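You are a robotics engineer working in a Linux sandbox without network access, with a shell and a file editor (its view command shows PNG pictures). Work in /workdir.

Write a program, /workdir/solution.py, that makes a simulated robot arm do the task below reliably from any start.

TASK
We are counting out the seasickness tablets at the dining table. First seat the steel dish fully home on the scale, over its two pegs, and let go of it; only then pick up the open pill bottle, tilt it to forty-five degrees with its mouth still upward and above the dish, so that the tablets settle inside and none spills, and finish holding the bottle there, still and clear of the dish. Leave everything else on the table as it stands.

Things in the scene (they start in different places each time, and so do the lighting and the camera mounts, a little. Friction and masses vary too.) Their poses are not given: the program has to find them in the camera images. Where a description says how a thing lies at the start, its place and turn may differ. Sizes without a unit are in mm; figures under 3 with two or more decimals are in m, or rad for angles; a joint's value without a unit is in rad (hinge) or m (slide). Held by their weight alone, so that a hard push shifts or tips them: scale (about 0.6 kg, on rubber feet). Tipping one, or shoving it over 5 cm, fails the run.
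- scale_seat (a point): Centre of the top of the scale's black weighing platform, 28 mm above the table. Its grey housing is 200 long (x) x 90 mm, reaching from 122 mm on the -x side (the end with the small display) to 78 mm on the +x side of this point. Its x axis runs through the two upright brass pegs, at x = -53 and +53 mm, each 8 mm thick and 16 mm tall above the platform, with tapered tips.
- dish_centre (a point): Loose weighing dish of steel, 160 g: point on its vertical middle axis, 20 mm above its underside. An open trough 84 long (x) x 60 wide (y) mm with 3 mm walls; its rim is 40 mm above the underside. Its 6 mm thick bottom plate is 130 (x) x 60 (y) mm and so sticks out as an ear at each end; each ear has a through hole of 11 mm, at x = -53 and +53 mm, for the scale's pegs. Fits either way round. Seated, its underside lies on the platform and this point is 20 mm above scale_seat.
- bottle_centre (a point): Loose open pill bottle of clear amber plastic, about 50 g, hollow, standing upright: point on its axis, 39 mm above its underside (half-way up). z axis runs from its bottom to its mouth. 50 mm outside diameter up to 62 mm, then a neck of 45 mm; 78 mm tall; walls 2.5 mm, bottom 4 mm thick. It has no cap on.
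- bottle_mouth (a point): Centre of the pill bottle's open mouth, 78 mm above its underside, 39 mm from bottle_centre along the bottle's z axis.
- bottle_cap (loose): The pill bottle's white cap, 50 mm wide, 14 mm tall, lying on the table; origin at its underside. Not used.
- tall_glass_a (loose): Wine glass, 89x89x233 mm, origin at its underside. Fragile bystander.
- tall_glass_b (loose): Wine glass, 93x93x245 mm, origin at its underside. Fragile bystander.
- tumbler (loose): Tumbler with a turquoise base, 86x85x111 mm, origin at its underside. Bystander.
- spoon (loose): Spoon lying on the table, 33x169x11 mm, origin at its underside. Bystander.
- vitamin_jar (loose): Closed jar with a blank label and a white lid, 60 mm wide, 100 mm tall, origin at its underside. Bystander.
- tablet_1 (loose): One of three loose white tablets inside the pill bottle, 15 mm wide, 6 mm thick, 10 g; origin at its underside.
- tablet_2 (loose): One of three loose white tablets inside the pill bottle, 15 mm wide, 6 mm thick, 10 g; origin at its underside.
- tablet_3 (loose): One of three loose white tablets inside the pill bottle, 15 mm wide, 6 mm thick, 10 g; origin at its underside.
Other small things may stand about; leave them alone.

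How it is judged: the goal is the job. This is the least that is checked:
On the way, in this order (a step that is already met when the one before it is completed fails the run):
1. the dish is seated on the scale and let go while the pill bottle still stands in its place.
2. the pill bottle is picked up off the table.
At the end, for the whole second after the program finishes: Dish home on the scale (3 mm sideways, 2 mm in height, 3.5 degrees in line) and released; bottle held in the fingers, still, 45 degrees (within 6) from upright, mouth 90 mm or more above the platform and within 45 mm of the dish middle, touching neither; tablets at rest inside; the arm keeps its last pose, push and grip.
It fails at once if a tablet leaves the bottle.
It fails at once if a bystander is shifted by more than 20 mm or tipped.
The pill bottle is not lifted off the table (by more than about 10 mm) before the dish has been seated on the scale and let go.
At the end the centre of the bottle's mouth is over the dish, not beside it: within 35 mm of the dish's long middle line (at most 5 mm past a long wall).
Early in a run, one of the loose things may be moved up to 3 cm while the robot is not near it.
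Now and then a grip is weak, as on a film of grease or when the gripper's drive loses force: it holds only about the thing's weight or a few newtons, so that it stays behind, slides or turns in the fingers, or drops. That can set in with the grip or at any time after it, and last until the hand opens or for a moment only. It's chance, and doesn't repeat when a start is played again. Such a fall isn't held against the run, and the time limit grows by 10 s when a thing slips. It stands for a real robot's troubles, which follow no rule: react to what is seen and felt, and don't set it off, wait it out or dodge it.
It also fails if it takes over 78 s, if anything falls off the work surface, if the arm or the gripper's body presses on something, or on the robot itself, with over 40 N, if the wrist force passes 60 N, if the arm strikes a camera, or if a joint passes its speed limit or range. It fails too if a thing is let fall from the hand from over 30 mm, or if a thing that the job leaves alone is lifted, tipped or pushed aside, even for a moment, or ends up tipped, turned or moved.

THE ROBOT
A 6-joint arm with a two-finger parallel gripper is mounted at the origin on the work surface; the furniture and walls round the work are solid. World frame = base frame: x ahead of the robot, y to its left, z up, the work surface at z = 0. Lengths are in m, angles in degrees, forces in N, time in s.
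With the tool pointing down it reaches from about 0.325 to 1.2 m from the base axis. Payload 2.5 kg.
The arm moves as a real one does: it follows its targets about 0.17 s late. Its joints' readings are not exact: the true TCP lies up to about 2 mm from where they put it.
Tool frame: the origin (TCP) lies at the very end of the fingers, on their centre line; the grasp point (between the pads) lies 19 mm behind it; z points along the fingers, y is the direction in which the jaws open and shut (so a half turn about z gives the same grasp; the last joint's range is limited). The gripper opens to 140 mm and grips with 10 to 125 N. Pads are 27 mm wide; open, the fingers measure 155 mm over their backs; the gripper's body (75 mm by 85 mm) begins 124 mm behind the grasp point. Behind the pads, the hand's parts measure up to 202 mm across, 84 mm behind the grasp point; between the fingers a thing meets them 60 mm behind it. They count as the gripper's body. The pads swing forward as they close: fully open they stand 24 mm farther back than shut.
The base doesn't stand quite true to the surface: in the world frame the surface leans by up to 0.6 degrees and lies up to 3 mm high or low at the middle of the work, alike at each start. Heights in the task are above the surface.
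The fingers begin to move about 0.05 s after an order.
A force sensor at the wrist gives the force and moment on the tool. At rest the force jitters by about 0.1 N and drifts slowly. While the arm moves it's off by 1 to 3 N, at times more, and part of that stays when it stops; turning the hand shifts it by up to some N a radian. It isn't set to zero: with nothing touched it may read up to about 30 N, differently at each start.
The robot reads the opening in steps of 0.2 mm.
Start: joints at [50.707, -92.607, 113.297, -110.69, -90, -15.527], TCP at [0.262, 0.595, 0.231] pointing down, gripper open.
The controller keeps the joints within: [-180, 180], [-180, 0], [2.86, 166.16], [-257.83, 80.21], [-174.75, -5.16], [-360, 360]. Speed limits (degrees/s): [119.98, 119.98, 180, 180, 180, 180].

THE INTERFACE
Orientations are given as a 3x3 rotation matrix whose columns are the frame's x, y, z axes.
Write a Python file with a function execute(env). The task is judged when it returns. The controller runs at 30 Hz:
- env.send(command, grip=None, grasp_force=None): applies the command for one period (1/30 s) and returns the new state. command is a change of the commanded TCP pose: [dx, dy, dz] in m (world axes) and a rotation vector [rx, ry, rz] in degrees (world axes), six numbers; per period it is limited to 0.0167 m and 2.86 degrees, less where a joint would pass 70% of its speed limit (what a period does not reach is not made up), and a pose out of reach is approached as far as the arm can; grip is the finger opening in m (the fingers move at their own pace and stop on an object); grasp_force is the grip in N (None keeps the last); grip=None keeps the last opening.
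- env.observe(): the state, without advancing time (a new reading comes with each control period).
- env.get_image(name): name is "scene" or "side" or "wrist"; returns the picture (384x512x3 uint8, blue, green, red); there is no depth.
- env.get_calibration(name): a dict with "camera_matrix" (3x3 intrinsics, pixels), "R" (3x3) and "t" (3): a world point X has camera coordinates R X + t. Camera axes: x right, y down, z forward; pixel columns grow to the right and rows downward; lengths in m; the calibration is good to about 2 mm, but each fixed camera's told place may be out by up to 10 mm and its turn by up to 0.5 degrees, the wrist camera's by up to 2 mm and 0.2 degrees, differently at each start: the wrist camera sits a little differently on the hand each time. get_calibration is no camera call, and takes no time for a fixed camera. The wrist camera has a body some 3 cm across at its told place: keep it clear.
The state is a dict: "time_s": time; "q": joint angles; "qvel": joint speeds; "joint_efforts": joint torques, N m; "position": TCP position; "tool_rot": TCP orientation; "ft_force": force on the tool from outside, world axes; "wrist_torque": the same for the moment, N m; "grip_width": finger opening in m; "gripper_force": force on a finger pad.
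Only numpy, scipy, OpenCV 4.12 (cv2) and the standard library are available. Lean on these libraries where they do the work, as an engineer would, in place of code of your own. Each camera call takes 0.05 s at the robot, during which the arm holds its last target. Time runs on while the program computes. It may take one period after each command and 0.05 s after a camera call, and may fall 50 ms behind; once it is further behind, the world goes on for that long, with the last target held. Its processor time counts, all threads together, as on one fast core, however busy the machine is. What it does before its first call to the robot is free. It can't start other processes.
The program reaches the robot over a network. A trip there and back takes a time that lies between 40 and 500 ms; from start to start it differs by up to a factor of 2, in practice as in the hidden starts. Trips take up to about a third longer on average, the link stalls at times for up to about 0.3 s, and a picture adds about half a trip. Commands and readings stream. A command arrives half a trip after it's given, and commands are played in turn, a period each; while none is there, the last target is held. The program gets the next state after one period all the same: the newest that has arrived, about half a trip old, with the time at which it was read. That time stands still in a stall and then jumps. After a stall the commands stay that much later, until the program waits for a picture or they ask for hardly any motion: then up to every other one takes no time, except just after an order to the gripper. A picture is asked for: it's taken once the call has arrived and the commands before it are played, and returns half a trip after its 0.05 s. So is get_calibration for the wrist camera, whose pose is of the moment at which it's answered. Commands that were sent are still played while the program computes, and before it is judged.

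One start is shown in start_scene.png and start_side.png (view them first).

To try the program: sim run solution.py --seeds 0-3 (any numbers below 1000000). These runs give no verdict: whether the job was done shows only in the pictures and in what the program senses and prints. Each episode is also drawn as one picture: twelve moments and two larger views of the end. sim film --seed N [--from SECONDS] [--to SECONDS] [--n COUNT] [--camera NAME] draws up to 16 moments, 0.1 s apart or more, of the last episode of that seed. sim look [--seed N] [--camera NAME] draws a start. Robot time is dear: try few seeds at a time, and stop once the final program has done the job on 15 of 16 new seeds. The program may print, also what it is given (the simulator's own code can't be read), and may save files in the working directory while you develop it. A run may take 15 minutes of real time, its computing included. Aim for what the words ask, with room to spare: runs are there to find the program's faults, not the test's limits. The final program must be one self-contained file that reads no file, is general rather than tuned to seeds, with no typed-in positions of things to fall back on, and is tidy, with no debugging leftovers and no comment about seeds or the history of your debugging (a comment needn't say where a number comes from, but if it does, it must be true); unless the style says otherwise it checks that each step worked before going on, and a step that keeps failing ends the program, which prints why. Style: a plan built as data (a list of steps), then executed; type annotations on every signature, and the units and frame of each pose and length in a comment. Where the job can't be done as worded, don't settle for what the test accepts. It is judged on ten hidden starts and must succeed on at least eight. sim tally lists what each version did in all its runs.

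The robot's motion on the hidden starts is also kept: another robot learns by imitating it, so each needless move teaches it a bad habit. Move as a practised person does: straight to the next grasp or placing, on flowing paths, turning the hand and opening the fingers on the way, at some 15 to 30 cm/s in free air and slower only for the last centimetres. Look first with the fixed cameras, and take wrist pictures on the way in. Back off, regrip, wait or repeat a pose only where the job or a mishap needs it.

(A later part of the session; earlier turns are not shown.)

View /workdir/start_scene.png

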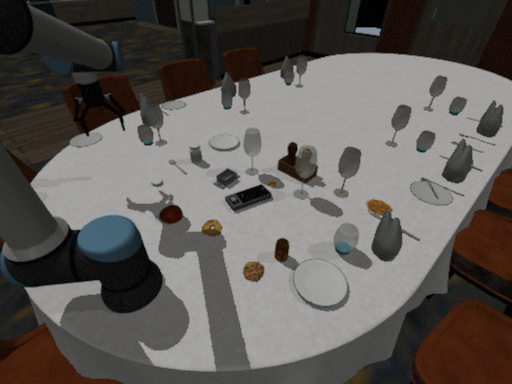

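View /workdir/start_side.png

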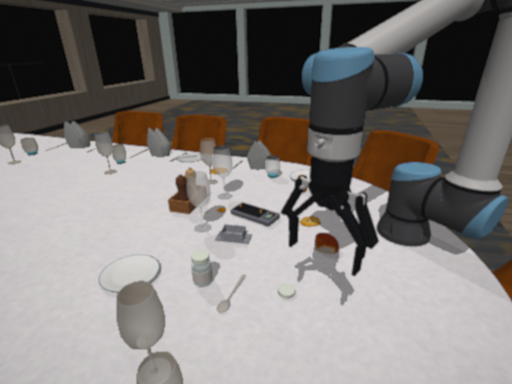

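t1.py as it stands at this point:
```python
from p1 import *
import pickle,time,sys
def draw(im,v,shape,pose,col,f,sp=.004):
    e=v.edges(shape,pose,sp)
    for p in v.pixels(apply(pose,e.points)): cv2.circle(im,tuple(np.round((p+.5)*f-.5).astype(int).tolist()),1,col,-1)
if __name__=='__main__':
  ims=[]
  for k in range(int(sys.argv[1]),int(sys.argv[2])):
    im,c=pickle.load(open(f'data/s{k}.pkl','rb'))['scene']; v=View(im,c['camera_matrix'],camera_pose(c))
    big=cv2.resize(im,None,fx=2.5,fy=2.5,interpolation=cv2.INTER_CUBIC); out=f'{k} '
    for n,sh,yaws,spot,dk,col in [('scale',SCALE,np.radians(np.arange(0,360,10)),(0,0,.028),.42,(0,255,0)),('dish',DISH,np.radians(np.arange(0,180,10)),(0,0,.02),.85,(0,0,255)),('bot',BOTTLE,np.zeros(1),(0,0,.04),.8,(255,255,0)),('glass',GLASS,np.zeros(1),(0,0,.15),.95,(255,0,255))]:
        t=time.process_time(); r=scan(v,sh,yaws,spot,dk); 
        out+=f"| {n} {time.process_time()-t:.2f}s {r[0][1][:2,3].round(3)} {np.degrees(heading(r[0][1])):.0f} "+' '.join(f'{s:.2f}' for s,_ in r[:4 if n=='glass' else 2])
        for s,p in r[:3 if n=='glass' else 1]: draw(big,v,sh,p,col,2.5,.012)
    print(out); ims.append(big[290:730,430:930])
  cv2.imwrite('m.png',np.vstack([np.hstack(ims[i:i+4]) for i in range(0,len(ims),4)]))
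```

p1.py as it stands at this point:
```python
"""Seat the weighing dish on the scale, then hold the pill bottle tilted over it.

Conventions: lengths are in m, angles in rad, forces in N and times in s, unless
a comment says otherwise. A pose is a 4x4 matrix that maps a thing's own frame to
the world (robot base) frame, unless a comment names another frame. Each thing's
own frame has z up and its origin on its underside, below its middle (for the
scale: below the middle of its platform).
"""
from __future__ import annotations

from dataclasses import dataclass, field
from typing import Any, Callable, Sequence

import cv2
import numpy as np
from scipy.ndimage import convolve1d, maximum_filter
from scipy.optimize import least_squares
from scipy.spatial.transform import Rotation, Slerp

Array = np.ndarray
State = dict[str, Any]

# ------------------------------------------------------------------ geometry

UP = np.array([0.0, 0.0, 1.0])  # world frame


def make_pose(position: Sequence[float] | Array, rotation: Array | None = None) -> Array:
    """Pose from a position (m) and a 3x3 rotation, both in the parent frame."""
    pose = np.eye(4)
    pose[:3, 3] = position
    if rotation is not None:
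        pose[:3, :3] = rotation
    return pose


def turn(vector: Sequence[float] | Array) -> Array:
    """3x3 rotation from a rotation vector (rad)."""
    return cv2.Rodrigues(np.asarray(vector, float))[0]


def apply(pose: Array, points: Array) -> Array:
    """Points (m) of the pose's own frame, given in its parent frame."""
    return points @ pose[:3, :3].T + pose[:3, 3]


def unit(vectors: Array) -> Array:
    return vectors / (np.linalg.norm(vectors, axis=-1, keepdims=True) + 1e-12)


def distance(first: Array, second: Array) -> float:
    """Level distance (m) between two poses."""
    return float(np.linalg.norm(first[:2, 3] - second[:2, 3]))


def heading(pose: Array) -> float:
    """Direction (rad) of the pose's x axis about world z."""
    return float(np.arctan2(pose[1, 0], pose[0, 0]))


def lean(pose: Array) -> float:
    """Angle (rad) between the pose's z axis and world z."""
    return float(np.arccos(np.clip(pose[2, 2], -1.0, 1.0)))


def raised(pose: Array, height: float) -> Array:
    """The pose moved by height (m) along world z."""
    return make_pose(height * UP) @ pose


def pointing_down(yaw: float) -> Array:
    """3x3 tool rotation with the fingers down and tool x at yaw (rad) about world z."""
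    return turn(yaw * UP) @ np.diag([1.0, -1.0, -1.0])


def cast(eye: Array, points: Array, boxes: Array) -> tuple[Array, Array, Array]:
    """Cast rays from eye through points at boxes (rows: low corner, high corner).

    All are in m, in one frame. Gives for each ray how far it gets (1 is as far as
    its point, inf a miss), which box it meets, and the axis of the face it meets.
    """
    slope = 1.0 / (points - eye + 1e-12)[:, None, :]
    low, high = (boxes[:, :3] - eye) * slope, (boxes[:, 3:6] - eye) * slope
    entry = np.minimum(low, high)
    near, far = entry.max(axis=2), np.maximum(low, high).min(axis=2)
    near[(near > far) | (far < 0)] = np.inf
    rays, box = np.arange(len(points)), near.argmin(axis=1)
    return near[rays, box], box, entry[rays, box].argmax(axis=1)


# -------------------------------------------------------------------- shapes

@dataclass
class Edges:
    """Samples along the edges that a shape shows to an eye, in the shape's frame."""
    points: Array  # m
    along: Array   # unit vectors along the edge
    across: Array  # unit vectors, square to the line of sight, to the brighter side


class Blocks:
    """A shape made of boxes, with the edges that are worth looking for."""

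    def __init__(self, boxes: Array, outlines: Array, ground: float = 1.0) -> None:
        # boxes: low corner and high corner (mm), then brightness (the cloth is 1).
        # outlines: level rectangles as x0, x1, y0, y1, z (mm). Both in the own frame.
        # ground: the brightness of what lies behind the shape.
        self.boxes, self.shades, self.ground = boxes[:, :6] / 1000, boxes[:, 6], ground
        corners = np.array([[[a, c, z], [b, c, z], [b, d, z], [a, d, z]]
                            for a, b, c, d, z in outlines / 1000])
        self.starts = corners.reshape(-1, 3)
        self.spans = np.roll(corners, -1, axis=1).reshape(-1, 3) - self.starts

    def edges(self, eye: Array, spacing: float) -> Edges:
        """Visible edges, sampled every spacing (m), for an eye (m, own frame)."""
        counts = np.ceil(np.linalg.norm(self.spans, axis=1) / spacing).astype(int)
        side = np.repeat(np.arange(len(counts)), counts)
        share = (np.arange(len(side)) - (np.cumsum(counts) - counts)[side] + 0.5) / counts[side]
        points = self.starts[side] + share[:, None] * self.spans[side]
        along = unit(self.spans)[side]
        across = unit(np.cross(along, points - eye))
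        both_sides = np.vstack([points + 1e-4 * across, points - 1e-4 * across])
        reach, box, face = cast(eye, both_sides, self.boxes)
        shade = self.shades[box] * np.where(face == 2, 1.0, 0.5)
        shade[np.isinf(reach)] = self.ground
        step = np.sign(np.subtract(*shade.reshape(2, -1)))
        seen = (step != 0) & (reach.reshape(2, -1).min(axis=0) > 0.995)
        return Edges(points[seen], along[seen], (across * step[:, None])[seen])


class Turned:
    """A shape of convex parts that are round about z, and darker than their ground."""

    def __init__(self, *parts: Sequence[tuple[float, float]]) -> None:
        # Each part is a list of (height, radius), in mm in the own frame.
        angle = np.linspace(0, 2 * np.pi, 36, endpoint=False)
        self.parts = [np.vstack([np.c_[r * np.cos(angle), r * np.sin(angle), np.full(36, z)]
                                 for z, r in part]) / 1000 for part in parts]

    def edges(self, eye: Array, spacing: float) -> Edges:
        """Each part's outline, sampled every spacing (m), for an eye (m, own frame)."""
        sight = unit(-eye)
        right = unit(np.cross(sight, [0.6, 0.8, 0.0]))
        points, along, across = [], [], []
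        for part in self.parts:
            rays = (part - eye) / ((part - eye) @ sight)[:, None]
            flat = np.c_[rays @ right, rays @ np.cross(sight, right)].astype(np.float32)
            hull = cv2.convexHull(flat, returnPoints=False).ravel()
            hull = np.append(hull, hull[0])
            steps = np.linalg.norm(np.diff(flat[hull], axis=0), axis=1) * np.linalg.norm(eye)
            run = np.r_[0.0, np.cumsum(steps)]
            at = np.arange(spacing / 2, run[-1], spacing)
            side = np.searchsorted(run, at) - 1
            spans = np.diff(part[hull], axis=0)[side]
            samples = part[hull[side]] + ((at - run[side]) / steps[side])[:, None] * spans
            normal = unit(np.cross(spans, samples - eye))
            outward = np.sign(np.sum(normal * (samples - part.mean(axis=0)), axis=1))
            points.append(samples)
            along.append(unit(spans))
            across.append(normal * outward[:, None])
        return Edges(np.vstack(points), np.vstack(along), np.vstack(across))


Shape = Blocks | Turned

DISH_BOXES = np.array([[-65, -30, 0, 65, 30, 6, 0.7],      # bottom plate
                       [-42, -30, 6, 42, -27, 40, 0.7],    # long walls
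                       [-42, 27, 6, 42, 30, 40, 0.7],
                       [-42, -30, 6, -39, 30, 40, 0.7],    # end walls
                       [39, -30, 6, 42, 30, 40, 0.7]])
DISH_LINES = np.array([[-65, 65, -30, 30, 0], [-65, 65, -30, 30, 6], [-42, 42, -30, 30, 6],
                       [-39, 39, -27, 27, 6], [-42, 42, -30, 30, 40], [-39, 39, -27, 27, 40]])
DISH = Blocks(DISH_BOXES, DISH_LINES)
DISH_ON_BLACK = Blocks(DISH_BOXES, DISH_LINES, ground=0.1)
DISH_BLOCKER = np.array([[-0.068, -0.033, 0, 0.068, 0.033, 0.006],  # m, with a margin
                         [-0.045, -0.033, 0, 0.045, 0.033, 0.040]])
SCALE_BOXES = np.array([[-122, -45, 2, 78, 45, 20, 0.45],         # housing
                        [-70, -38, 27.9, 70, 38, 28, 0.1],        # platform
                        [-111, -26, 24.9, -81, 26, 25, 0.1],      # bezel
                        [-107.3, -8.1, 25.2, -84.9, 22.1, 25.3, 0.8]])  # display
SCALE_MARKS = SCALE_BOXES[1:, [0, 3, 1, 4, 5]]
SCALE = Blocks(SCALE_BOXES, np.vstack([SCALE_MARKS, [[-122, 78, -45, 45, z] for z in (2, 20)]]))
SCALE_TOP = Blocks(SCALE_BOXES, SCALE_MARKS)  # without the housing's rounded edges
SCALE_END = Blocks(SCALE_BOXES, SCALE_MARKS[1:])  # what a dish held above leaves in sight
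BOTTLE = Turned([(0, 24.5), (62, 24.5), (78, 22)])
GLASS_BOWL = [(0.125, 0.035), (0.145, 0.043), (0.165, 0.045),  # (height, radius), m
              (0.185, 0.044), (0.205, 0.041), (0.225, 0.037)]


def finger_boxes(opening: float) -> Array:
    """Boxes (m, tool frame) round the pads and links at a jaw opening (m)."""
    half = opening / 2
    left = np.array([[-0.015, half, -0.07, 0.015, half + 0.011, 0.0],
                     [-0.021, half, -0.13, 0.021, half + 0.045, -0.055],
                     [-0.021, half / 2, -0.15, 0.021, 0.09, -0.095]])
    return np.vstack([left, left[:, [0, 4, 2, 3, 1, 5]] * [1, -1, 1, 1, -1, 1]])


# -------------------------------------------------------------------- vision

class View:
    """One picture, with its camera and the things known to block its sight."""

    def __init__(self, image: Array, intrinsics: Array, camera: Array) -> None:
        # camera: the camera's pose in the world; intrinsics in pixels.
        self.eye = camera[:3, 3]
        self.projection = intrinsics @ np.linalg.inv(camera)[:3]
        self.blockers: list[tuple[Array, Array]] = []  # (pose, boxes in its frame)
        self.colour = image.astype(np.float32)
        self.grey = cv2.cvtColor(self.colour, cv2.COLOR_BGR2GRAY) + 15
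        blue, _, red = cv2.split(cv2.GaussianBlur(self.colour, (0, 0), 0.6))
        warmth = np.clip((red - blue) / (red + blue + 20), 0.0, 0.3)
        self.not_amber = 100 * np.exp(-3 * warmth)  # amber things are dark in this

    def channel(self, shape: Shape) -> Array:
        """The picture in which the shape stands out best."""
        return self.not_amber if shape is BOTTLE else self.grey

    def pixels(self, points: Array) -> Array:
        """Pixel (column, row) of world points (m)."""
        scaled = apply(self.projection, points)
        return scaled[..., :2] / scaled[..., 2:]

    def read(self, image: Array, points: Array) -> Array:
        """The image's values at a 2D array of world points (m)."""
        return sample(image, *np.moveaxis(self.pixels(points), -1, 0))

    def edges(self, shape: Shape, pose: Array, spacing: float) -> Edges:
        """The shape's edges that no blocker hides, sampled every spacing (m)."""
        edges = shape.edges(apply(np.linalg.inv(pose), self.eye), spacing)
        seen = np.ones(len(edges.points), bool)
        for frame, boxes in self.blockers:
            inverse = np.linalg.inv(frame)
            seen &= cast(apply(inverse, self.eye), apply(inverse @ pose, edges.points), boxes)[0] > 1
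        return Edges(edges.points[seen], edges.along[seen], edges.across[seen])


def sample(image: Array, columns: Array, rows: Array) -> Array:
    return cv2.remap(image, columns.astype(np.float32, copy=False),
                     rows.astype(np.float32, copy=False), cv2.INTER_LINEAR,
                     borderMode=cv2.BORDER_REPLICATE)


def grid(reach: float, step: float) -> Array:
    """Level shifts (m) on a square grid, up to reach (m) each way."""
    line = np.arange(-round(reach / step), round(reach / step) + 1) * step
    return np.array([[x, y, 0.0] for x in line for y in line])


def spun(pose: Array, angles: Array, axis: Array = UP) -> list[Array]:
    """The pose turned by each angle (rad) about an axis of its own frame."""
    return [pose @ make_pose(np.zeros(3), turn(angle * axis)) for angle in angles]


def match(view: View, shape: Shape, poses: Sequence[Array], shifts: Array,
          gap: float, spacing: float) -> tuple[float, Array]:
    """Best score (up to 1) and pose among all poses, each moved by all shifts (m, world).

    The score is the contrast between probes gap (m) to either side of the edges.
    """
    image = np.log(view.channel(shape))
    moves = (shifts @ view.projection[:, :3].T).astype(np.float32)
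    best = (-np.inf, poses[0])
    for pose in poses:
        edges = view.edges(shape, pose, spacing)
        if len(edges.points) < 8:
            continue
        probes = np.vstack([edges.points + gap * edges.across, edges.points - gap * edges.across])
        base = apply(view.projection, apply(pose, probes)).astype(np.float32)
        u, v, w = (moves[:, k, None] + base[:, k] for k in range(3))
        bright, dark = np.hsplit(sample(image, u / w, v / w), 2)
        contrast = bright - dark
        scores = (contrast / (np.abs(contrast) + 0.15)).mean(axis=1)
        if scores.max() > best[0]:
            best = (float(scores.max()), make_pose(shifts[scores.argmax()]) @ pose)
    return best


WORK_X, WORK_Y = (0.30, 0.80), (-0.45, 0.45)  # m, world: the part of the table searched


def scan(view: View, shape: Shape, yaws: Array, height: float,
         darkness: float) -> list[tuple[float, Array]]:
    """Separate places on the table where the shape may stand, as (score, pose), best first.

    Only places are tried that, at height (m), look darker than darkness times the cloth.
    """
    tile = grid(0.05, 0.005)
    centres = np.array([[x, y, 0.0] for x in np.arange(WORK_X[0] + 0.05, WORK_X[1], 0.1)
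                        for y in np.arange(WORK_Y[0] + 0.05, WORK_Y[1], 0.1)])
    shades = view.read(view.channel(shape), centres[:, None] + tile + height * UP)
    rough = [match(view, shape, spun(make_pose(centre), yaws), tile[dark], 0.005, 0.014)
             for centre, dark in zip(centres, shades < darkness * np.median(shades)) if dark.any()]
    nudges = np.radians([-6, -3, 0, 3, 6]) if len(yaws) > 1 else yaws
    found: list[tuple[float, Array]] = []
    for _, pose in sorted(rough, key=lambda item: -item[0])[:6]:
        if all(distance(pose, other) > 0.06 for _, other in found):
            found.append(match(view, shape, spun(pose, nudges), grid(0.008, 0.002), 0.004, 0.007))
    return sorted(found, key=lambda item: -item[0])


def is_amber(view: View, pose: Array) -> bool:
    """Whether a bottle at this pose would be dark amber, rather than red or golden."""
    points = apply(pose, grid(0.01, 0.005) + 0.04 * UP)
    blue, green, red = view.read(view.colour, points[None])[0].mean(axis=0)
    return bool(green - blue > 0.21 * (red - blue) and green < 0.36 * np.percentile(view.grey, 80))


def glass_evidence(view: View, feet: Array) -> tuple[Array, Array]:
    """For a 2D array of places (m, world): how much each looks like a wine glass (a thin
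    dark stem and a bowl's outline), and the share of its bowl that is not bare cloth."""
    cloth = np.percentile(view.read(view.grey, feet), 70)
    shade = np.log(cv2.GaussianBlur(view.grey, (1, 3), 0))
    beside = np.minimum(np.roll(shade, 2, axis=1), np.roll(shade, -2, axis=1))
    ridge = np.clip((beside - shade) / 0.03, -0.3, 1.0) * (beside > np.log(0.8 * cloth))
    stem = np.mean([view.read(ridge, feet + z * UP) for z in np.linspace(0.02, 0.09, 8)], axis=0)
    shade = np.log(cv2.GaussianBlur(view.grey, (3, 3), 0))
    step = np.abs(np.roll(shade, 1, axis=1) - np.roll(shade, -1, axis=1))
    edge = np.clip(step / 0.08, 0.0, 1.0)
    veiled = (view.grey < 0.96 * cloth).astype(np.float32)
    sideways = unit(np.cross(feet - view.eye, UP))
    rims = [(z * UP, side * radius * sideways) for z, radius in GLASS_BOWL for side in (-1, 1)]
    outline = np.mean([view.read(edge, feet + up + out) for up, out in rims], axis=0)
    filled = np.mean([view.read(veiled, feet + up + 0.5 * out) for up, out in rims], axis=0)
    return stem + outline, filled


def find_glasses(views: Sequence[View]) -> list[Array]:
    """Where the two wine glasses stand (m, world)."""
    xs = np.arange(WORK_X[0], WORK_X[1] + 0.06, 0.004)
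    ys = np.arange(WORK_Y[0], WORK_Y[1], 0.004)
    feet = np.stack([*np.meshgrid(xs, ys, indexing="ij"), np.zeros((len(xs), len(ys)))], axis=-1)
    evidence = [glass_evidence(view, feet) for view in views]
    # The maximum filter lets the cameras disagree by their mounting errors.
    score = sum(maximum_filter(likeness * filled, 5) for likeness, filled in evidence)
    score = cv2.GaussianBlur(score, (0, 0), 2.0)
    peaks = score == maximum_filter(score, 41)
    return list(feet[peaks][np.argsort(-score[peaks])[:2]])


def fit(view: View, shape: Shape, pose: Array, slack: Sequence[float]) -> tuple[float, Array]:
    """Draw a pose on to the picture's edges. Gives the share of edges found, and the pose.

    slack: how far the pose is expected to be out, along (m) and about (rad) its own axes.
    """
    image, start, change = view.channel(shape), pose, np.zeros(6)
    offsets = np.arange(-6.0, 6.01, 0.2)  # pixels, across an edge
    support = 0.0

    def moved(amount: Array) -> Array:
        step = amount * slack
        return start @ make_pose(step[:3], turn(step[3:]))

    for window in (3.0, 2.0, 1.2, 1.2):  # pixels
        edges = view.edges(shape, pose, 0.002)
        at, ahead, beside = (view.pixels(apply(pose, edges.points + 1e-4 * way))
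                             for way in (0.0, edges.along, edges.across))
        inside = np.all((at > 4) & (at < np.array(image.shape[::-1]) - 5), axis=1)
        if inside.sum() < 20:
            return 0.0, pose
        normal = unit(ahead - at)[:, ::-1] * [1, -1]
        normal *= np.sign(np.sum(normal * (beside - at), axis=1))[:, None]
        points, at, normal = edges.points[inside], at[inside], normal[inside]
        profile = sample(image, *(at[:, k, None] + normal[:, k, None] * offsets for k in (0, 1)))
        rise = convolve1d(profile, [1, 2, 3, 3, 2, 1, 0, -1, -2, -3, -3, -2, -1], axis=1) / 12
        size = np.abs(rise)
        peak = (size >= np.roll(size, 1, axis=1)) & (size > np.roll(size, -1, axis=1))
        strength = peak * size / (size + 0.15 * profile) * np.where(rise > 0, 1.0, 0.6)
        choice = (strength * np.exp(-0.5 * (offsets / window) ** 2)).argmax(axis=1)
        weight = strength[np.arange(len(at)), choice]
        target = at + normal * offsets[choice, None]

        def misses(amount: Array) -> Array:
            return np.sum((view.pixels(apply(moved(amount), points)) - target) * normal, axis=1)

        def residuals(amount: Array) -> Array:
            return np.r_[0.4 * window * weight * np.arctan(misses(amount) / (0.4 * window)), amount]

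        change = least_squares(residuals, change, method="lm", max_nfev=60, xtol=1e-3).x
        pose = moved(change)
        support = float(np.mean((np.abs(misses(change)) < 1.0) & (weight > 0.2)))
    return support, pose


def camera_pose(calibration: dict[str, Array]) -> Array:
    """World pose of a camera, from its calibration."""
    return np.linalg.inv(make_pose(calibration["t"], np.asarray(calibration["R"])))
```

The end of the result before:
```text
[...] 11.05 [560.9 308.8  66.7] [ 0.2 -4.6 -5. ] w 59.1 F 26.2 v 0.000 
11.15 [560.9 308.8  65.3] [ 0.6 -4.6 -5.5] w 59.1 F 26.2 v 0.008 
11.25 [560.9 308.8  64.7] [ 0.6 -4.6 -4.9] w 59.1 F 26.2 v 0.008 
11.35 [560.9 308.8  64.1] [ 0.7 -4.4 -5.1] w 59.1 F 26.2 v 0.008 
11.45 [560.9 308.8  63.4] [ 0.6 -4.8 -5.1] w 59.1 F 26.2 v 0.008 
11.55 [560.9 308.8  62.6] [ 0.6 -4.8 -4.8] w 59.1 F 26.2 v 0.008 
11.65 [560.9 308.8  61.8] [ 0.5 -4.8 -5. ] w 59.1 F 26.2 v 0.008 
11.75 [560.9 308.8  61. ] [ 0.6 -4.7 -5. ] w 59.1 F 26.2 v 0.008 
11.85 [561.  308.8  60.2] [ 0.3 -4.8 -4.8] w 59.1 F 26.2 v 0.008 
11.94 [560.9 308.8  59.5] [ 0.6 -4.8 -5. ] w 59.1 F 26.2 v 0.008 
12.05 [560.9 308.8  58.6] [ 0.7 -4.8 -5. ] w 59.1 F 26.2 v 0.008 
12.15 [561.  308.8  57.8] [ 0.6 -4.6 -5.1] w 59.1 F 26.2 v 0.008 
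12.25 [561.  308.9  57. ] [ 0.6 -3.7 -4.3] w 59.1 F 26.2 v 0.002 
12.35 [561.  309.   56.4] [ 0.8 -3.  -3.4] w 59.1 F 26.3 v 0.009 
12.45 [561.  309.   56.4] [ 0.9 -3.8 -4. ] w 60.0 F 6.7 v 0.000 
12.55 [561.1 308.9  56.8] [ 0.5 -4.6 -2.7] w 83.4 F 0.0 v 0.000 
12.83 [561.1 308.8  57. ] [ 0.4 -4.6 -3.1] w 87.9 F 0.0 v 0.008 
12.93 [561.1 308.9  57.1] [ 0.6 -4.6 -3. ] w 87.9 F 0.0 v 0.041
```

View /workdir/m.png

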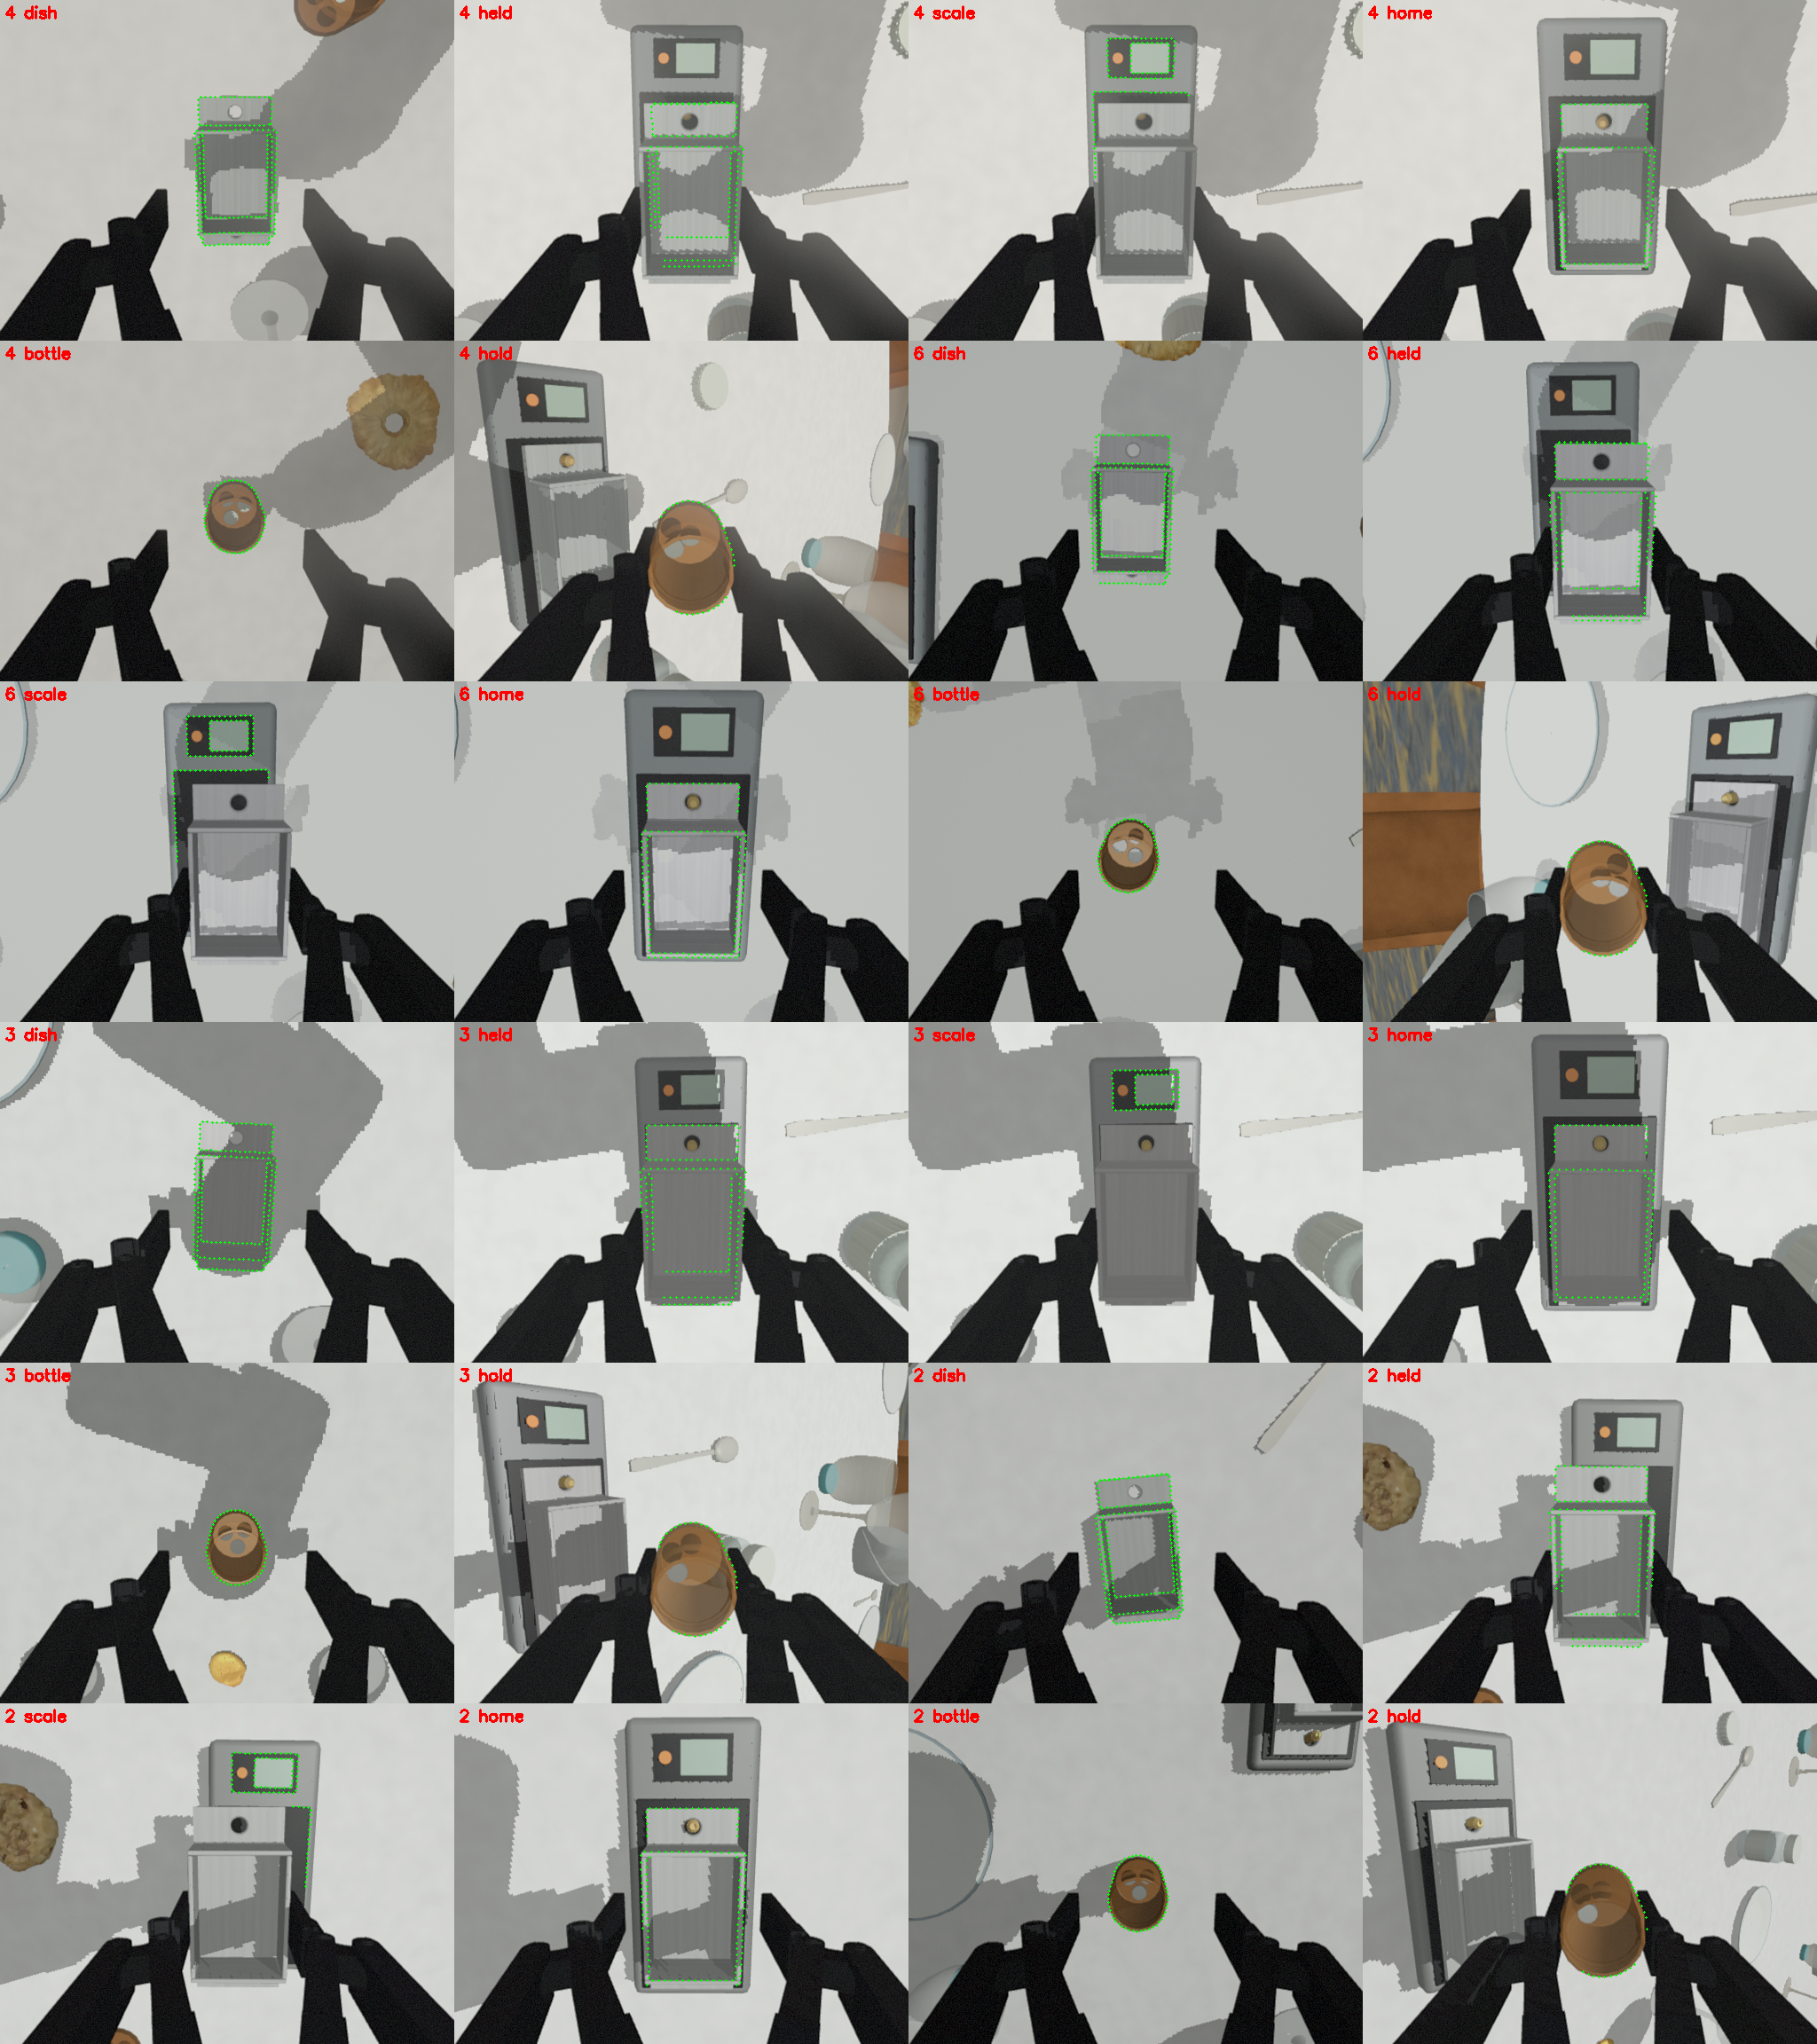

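```bash
cd /workdir; cat > t6.py <<'E'
from t1 import *
np.set_printoptions(precision=2,suppress=True,linewidth=150)
def load(k,name):
    for n,im,px,P,eye,bl,at in pickle.load(open(f'data/r{k}.pkl','rb'))[2]:
        if n==name:
            v=View(im,np.eye(3),np.eye(4)); v.projection=P; v.eye=eye; v.blockers=bl[:1]; return v,at
if __name__=='__main__':
  rows=[]
  for z in (.006,.04):
    o=[]
    for k in (0,3,4,6,2):
        v,q=load(k,'home'); xs=np.arange(.072,-.085,-1/6000); ys=np.arange(.036,-.036,-1/6000)
        X,Y=np.meshgrid(xs,ys,indexing='ij'); im=v.read(v.grey,apply(q,np.stack([X,Y,X*0+z],-1))); im=cv2.cvtColor(np.clip((np.log(im)-3.6)*160,0,255).astype('uint8'),cv2.COLOR_GRAY2BGR)
        for x in (65,42,39,-39,-42,-65): cv2.line(im,(200,(72-x)*6),(230,(72-x)*6),(0,0,255))
        for y in (30,27,-27,-30): cv2.line(im,((36-y)*6,400),((36-y)*6,430),(0,0,255))
        o.append(im); print(apply(np.linalg.inv(q),v.eye)*1000)
    rows.append(np.hstack(o))
  cv2.imwrite('m.png',np.vstack(rows))
E
python3 t6.py
```

View /workdir/m.png

```text
[ 75.04   5.06 234.01]
[ 79.25   4.98 234.62]
[ 89.95   7.49 249.24]
[ 91.83   5.51 233.69]
[ 75.48   4.96 236.46]
[ 75.04   5.06 234.01]
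[ 79.25   4.98 234.62]
[ 89.95   7.49 249.24]
[ 91.83   5.51 233.69]
[ 75.48   4.96 236.46]
```

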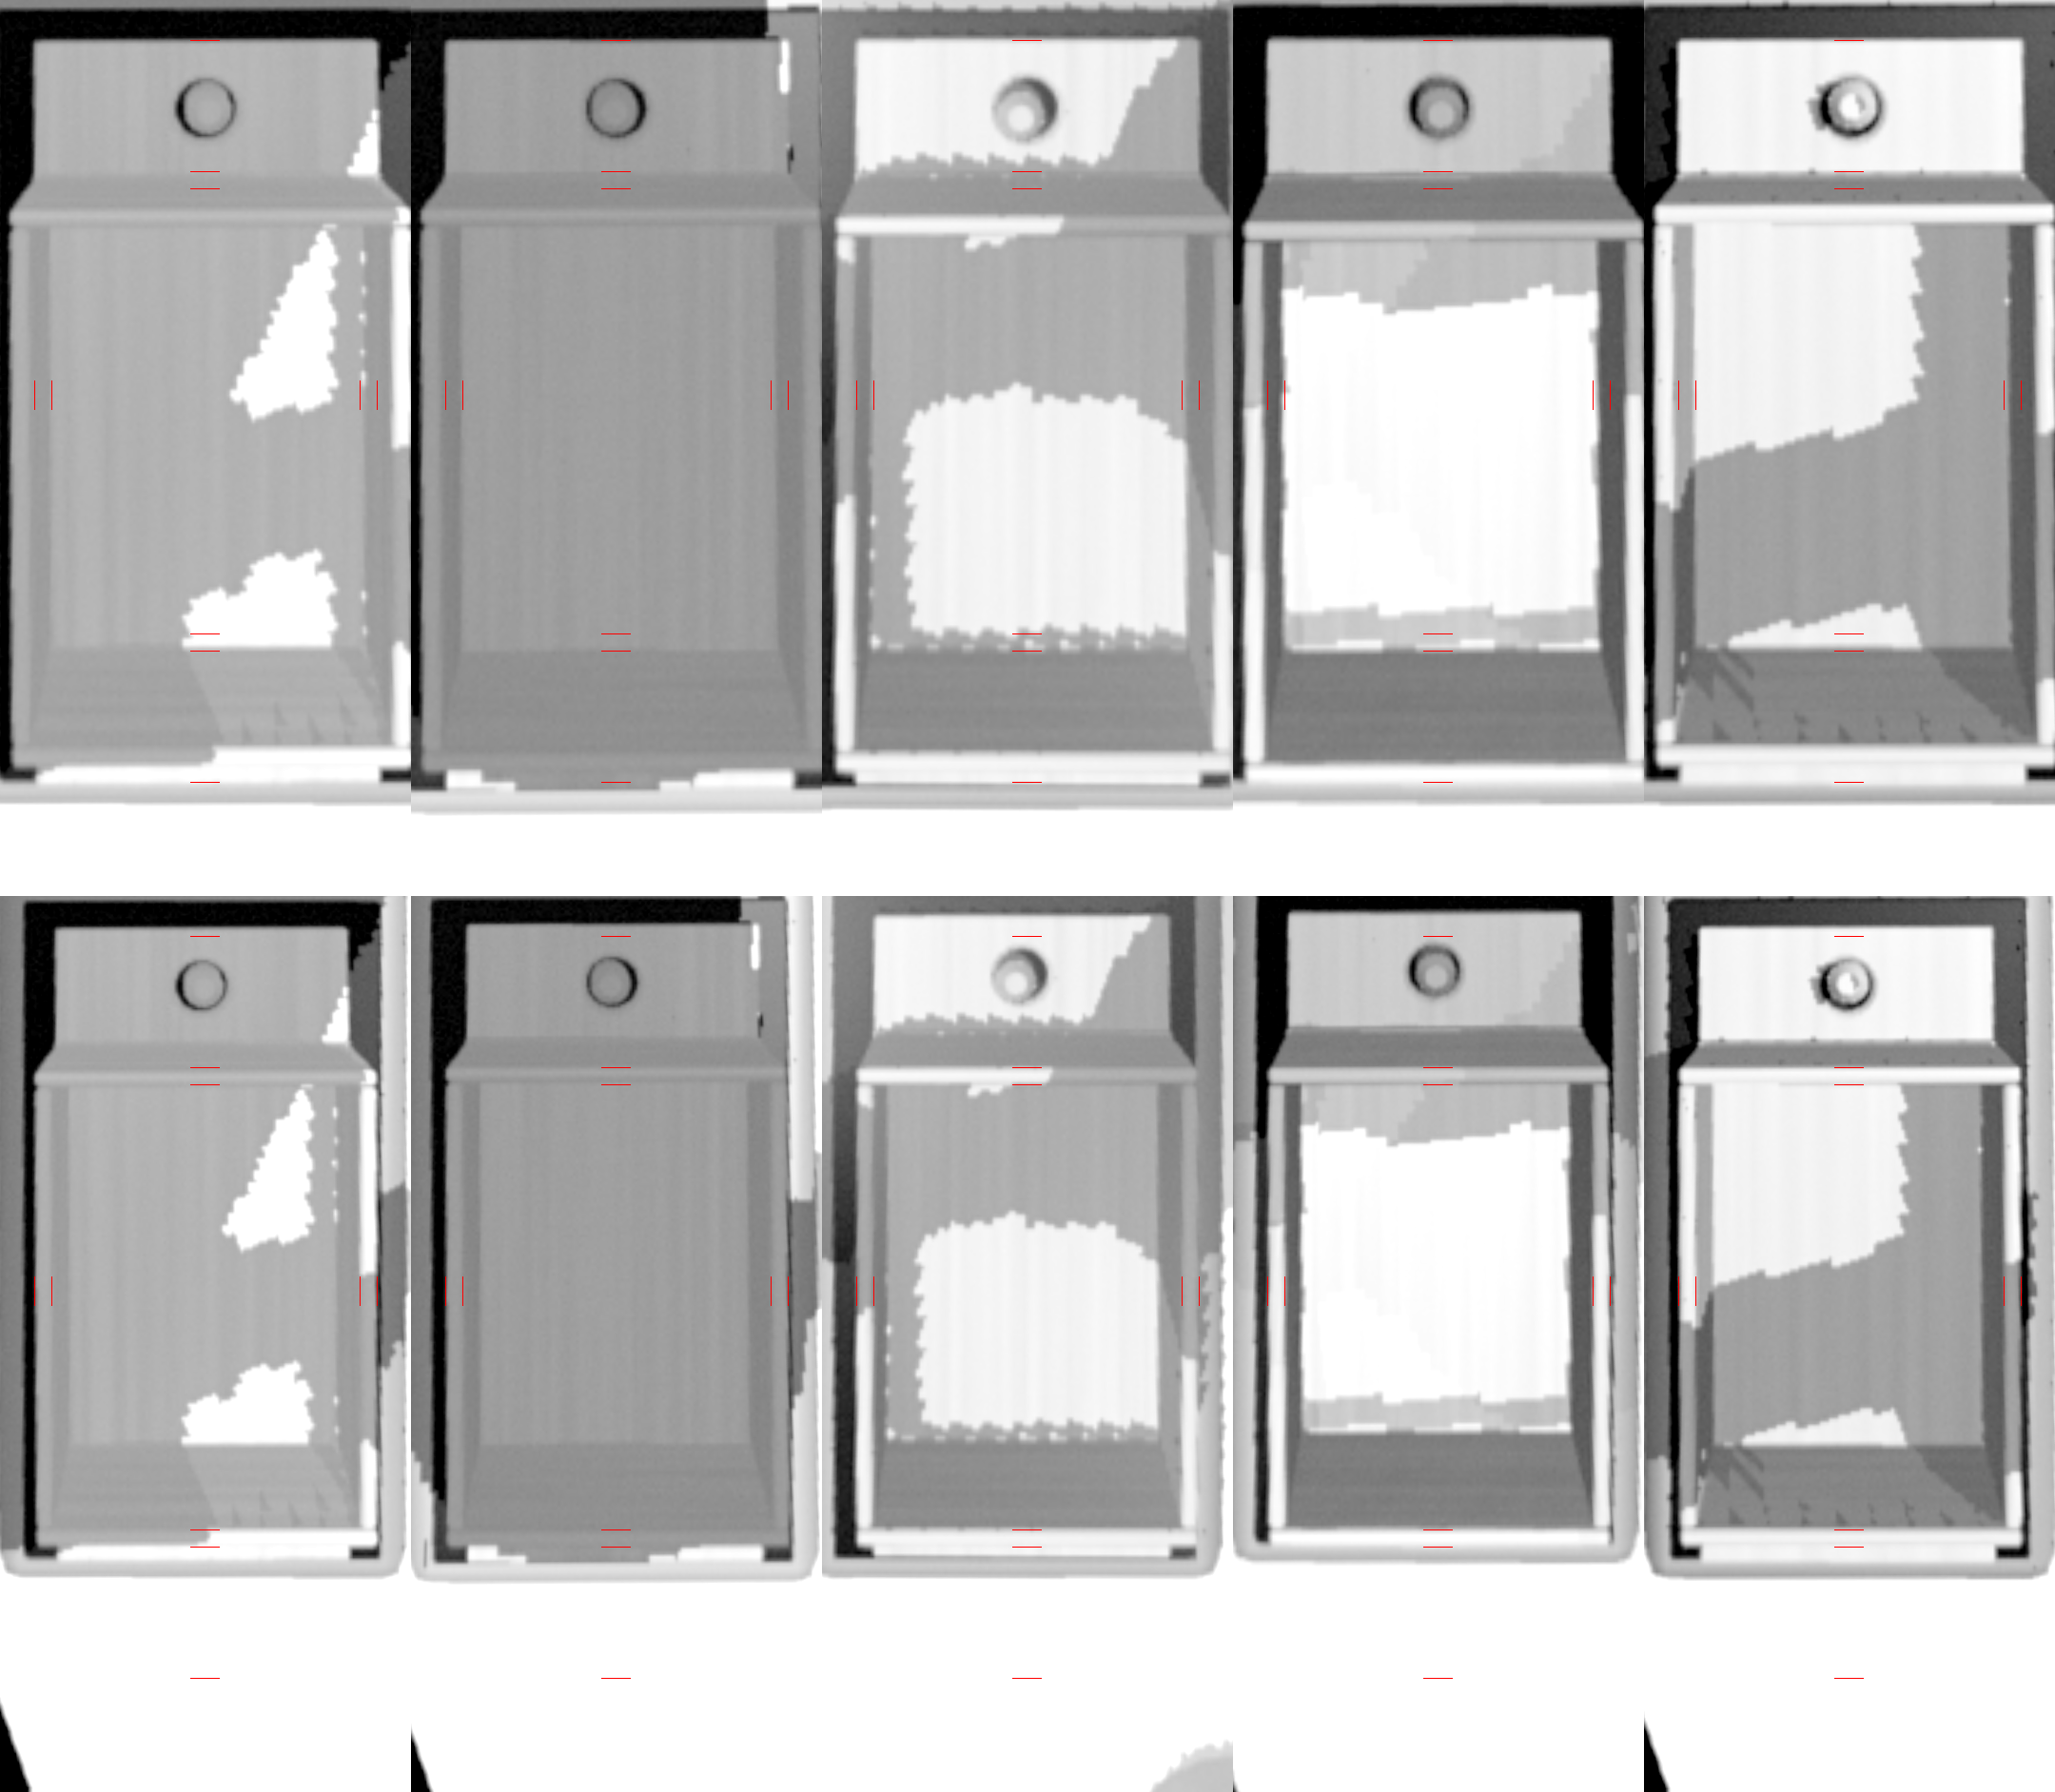

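```bash
cd /workdir; python3 - <<'E'
s=open('p1.py').read()
def rep(a,b,n=1):
    global s
    assert s.count(a)>=1,a
    s=s.replace(a,b)
rep('''    across: Array  # unit vectors, square to the line of sight, to the brighter side
''','''    across: Array  # unit vectors, square to the line of sight, to the brighter side
    sure: Array    # whether it is known which side is the brighter

    def only(self, kept: Array) -> Edges:
        return Edges(self.points[kept], self.along[kept], self.across[kept], self.sure[kept])
''')
rep("outlines: Array, ground: float = 1.0)","outlines: Array, on_cloth: bool = True)")
rep('''        # ground: the brightness of what lies behind the shape.
        self.boxes, self.shades, self.ground = boxes[:, :6] / 1000, boxes[:, 6], ground
''','''        # on_cloth: whether what lies behind the shape is known to be brighter than it.
        self.boxes, self.shades, self.on_cloth = boxes[:, :6] / 1000, boxes[:, 6], on_cloth
''')
rep("shade[np.isinf(reach)] = self.ground","shade[np.isinf(reach)] = 1.0")
rep("        return Edges(points[seen], along[seen], (across * step[:, None])[seen])","        sure = np.isfinite(reach).reshape(2, -1).all(axis=0) | self.on_cloth\n        return Edges(points, along, across * step[:, None], sure).only(seen)")
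rep("        return Edges(np.vstack(points), np.vstack(along), np.vstack(across))","        return Edges(np.vstack(points), np.vstack(along), np.vstack(across),\n                     np.ones(sum(map(len, points)), bool))")
rep("return Edges(edges.points[seen], edges.along[seen], edges.across[seen])","return edges.only(seen)")
rep("# bottom plate\n","# bottom plate\n                       [-39, -27, 6, 39, 27, 11, 0.7],     # floor of the trough\n")
rep("[-39, 39, -27, 27, 6]","[-39, 39, -27, 27, 11]")
rep("DISH_ON_BLACK = Blocks(DISH_BOXES, DISH_LINES, ground=0.1)","DISH_ANYWHERE = Blocks(DISH_BOXES, DISH_LINES, on_cloth=False)")
a=s.index("    left = np.array([[-0.015");b=s.index("    return np.vstack([left")
s=s[:a]+'''    left = np.array([[-0.014, half + 0.002, -0.07, 0.014, half + 0.011, 0.0],
                     [-0.018, half + 0.006, -0.11, 0.018, half + 0.045, -0.06],
                     [-0.018, half / 2 + 0.014, -0.15, 0.018, 0.09, -0.11]])
'''+s[b:]
rep('''          gap: float, spacing: float) -> tuple[float, Array]:
    """Best score (up to 1) and pose among all poses, each moved by all shifts (m, world).

    The score is the contrast between probes gap (m) to either side of the edges.
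''','''          gap: float, spacing: float) -> list[Guess]:
    """Each pose moved by the shift (m, world) that suits it best, best first.

    The score is the contrast between probes gap (m) to either side of the edges,
    which are sampled every spacing (m).
''')
rep("    best = (-np.inf, poses[0])\n","    guesses = [(0.0, poses[0])]\n")
rep("        contrast = bright - dark\n","        contrast = np.where(edges.sure, bright - dark, np.abs(bright - dark))\n")
rep('''        if scores.max() > best[0]:
            best = (float(scores.max()), make_pose(shifts[scores.argmax()]) @ pose)
    return best
''','''        guesses.append((float(scores.max()), make_pose(shifts[scores.argmax()]) @ pose))
    return ranked(guesses)
''')
rep("def match(",'''Guess = tuple[float, Array]  # a score (1 is perfect), and a pose


def ranked(guesses: Sequence[Guess]) -> list[Guess]:
    return sorted(guesses, key=lambda guess: -guess[0])


def match(''')
rep("list[tuple[float, Array]]","list[Guess]")
rep("tile[dark], 0.005, 0.014)","tile[dark], 0.005, 0.014)[0]")
rep("sorted(rough, key=lambda item: -item[0])","ranked(rough)")
rep("grid(0.008, 0.002), 0.004, 0.007))","grid(0.008, 0.002), 0.004, 0.007)[0])")
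rep("sorted(found, key=lambda item: -item[0])","ranked(found)")
rep("slack: Sequence[float]) -> tuple[float, Array]:","slack: Sequence[float]) -> Guess:")
rep("        strength = peak * size / (size + 0.15 * profile) * np.where(rise > 0, 1.0, 0.6)\n","        strength = peak * size / (size + 0.1 * profile)\n        strength[(rise < 0) & edges.sure[inside, None]] *= 0.5\n")
rep("def camera_pose(",'''def best_fit(view: View, shape: Shape, guesses: Sequence[Guess], slack: Sequence[float]) -> Guess:
    """The best of the guesses, once each has been fitted (slack as for fit)."""
    return ranked([fit(view, shape, pose, slack) for _, pose in guesses])[0]


def camera_pose(''')
open('p1.py','w').write(s)
E
cat > t7.py <<'E'
from t6 import *
import p1
Y=np.eye(3)[1];IN=(0.003, 0.002, 0.003, 0.005, 0.03, 0.01)
def fmt(e): return f"{(e[:3,3]*1000).round(1)}{Rotation.from_matrix(e[:3,:3]).as_euler('xyz',degrees=True).round(1)}"
rng=np.random.default_rng(0)
for k in range(7):
    v,_=load(k,'held'); tool=v.blockers[0][0]; v.blockers=[(tool,finger_boxes(.059))]
    nom=tool@np.linalg.inv(make_pose(.011*UP,pointing_down(0)))
    s,q=fit(v,DISH_ANYWHERE,nom,IN); print(k,'nominal',round(s,2),fmt(np.linalg.inv(nom)@q))
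    for j in range(5):
        m=(.1,.25,1,1,1)[j]
        ex=nom@make_pose([rng.uniform(-.006,.006)*m,0,rng.uniform(0,.02)*m],turn(Y*np.radians(rng.uniform(-20,20)*m)))
        s0,q0=fit(v,DISH_ANYWHERE,ex,IN); t=time.process_time()
        slides = np.array([x * ex[:3, 0] + z * UP for x in np.arange(-0.012, 0.0121, 0.001) for z in np.arange(-0.027, 0.007, 0.003)])
        g=match(v,DISH_ANYWHERE,spun(ex,np.radians(np.arange(-30,31,2)),Y),slides,.001,.006)
        s1,q1=best_fit(v,DISH_ANYWHERE,g[:4],IN)
        print('    ',round(s0,2),fmt(np.linalg.inv(q)@q0),'| wide',round(g[0][0],2),round(s1,2),fmt(np.linalg.inv(q)@q1),round(time.process_time()-t,2))
E
OMP_NUM_THREADS=1 OPENBLAS_NUM_THREADS=1 python3 t7.py
```

```text
0 nominal 0.88 [ 0.3  0.8 -0.8][0.  0.4 0. ]
     0.89 [-0. -0. -0.][ 0.  -0.2  0. ] | wide 0.52 0.93 [ 0.  -0.  -0.1][-0.  -0.8 -0. ] 0.24
     0.91 [-0.1 -0.  -0.1][-0.   0.2 -0. ] | wide 0.55 0.92 [ 0.  -0.  -0.1][-0.  -0.8 -0. ] 0.25
     0.61 [ 0.3 -1.1 10.3][ 0.1  0.8 -0. ] | wide 0.53 0.91 [ 0.1 -0.  -0.1][-0.  -0.7 -0. ] 0.26
     0.4 [ 5.4 -1.1 15.5][  0.1 -20.7  -0.4] | wide 0.52 0.93 [-0. -0.  0.][-0.  -0.2  0. ] 0.19
     0.58 [ 4.6 -0.2  1.3][0.1 8.  0.9] | wide 0.53 0.91 [ 0.2 -0.  -0.2][-0.  -1.1 -0. ] 0.17
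1 nominal 0.93 [-0.2  1.2 -1.5][-0.1  0.2  0. ]
     0.94 [0. 0. 0.][-0.  0.  0.] | wide 0.53 0.95 [ 0.  -0.  -0.1][ 0.  -0.1  0. ] 0.16
     0.91 [ 0.  -0.   0.1][-0.  -0.1  0. ] | wide 0.52 0.95 [ 0.  -0.  -0.1][ 0. -0.  0.] 0.17
     0.42 [-3.6 -1.7 16.7][0.1 4.4 0.3] | wide 0.53 0.94 [-0.  -0.  -0.1][0. 0. 0.] 0.18
     0.44 [ 1.  -0.5  6.8][ 0.4 19.1  1. ] | wide 0.53 0.95 [ 0.  -0.  -0.1][ 0.  -0.1  0. ] 0.15
     0.52 [ 9.  -1.7 16.6][0.1 2.2 0.2] | wide 0.53 0.95 [ 0.  -0.  -0.1][ 0.  -0.1  0. ] 0.16
2 nominal 0.98 [-0.3  0.7 -1.6][-0.2  0.2 -0.1]
     0.97 [0. 0. 0.][-0. -0. -0.] | wide 0.71 0.99 [-0.  0. -0.][ 0.  0. -0.] 0.17
     0.98 [0. 0. 0.][-0.  -0.1 -0. ] | wide 0.7 0.99 [-0.  0. -0.][ 0.  0. -0.] 0.16
     0.45 [ 0.6 -1.8 19.8][ 0.2 14.1  0.3] | wide 0.71 0.98 [-0.  0. -0.][ 0.  0. -0.] 0.16
     0.34 [-1.6 -1.3 13.1][ 0.2 -7.1 -0.4] | wide 0.69 0.99 [-0.  0. -0.][ 0.  0. -0.] 0.16
     0.98 [0.1 0.  0.1][-0.  -0.1 -0. ] | wide 0.72 0.99 [ 0. -0. -0.][-0. -0. -0.] 0.14
3 nominal 0.89 [ 0.1  1.3 -1.4][-0.1  0.7  0. ]
     0.93 [ 0. -0. -0.][0. 0. 0.] | wide 0.38 0.89 [-0.   0.  -0.1][0.  0.2 0. ] 0.19
     0.59 [ 0.2 -1.2 10.6][0.1 1.1 0.1] | wide 0.37 0.9 [ 0.  -0.  -0.1][0. 0. 0.] 0.21
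     0.28 [-3.5 -1.  15.7][ -0.  -18.    0.5] | wide 0.39 0.91 [-0.   0.  -0.1][0. 0. 0.] 0.24
     0.59 [ 0.7 -1.1  9.8][ 0.1 -2.4  0.1] | wide 0.37 0.96 [ 0.  0. -0.][ 0.  -0.1  0. ] 0.2
     0.44 [ 3.1 -0.7  7.1][  0.4 -16.   -0.9] | wide 0.38 0.9 [-0.   0.  -0.1][0. 0. 0.] 0.19
4 nominal 0.69 [ 0.1 -0.1 -1. ][-0.   0.2 -0. ]
     0.69 [-0.  -0.  -0.1][ 0. -0. -0.] | wide 0.42 0.68 [ -5.5   1.2 -12.5][ 0.1  4.2 -0.3] 0.18
     0.69 [-0. -0. -0.][ 0.  0. -0.] | wide 0.42 0.65 [ -0.7  -0.5 -22.9][ 0.3 -3.7  0.2] 0.17
     0.37 [-3.2 -0.1 25.2][ 0.1 -4.6 -0.4] | wide 0.36 0.69 [-0. -0. -0.][-0.  0.  0.] 0.19
     0.4 [-2.7  1.2 14.9][ 0.4 15.2  1.1] | wide 0.4 0.63 [ -0.2   1.4 -10. ][ 0.1 -1.7  0.1] 0.14
     0.45 [ 0.9 -0.1 26.1][0.1 0.9 0. ] | wide 0.35 0.5 [ 0.7 -0.  25.8][0.1 4.5 0.3] 0.19
5 nominal 0.96 [ 0.1  0.7 -0.8][-0.2 -0.2 -0.1]
     0.97 [-0.  0.  0.][0. 0. 0.] | wide 0.75 0.97 [-0.  0. -0.][ 0. -0.  0.] 0.14
     0.97 [-0.  0. -0.][ 0.  0. -0.] | wide 0.74 0.97 [-0. -0. -0.][0. 0. 0.] 0.13
     0.53 [ 0.1 -0.9  9. ][ 0.2 12.6  0.4] | wide 0.75 0.97 [ 0. -0. -0.][ 0. -0.  0.] 0.14
     0.53 [ 0.1 -1.4 14.2][0.3 8.2 0.6] | wide 0.75 0.97 [-0. -0. -0.][0. 0. 0.] 0.14
     0.55 [ 5.5 -0.2  2.3][0.2 8.9 0.6] | wide 0.74 0.97 [-0. -0. -0.][0. 0. 0.] 0.14
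6 nominal 0.96 [ 0.2  0.8 -1. ][-0.   0.2 -0. ]
     0.95 [0.1 0.  0.1][-0.  -0.1 -0. ] | wide 0.72 0.96 [-0.  0. -0.][ 0.   0.1 -0. ] 0.15
     0.95 [-0. -0.  0.][ 0.   0.1 -0. ] | wide 0.73 0.96 [-0. -0. -0.][ 0.  0. -0.] 0.14
     0.48 [-5.4 -1.7 17.8][ 0.4 15.3  1.2] | wide 0.72 0.96 [-0.   0.  -0.1][ 0.   0.1 -0. ] 0.14
     0.63 [ 0.9 -0.2  2.7][ 0.  -4.1 -0.4] | wide 0.71 0.96 [-0.   0.  -0.1][ 0.   0.1 -0. ] 0.14
     0.34 [ 2.6 -1.7 16.1][ 0.1 -8.4 -0.8] | wide 0.71 0.97 [-0.1  0.  -0.1][ 0.   0.1 -0. ] 0.14
```

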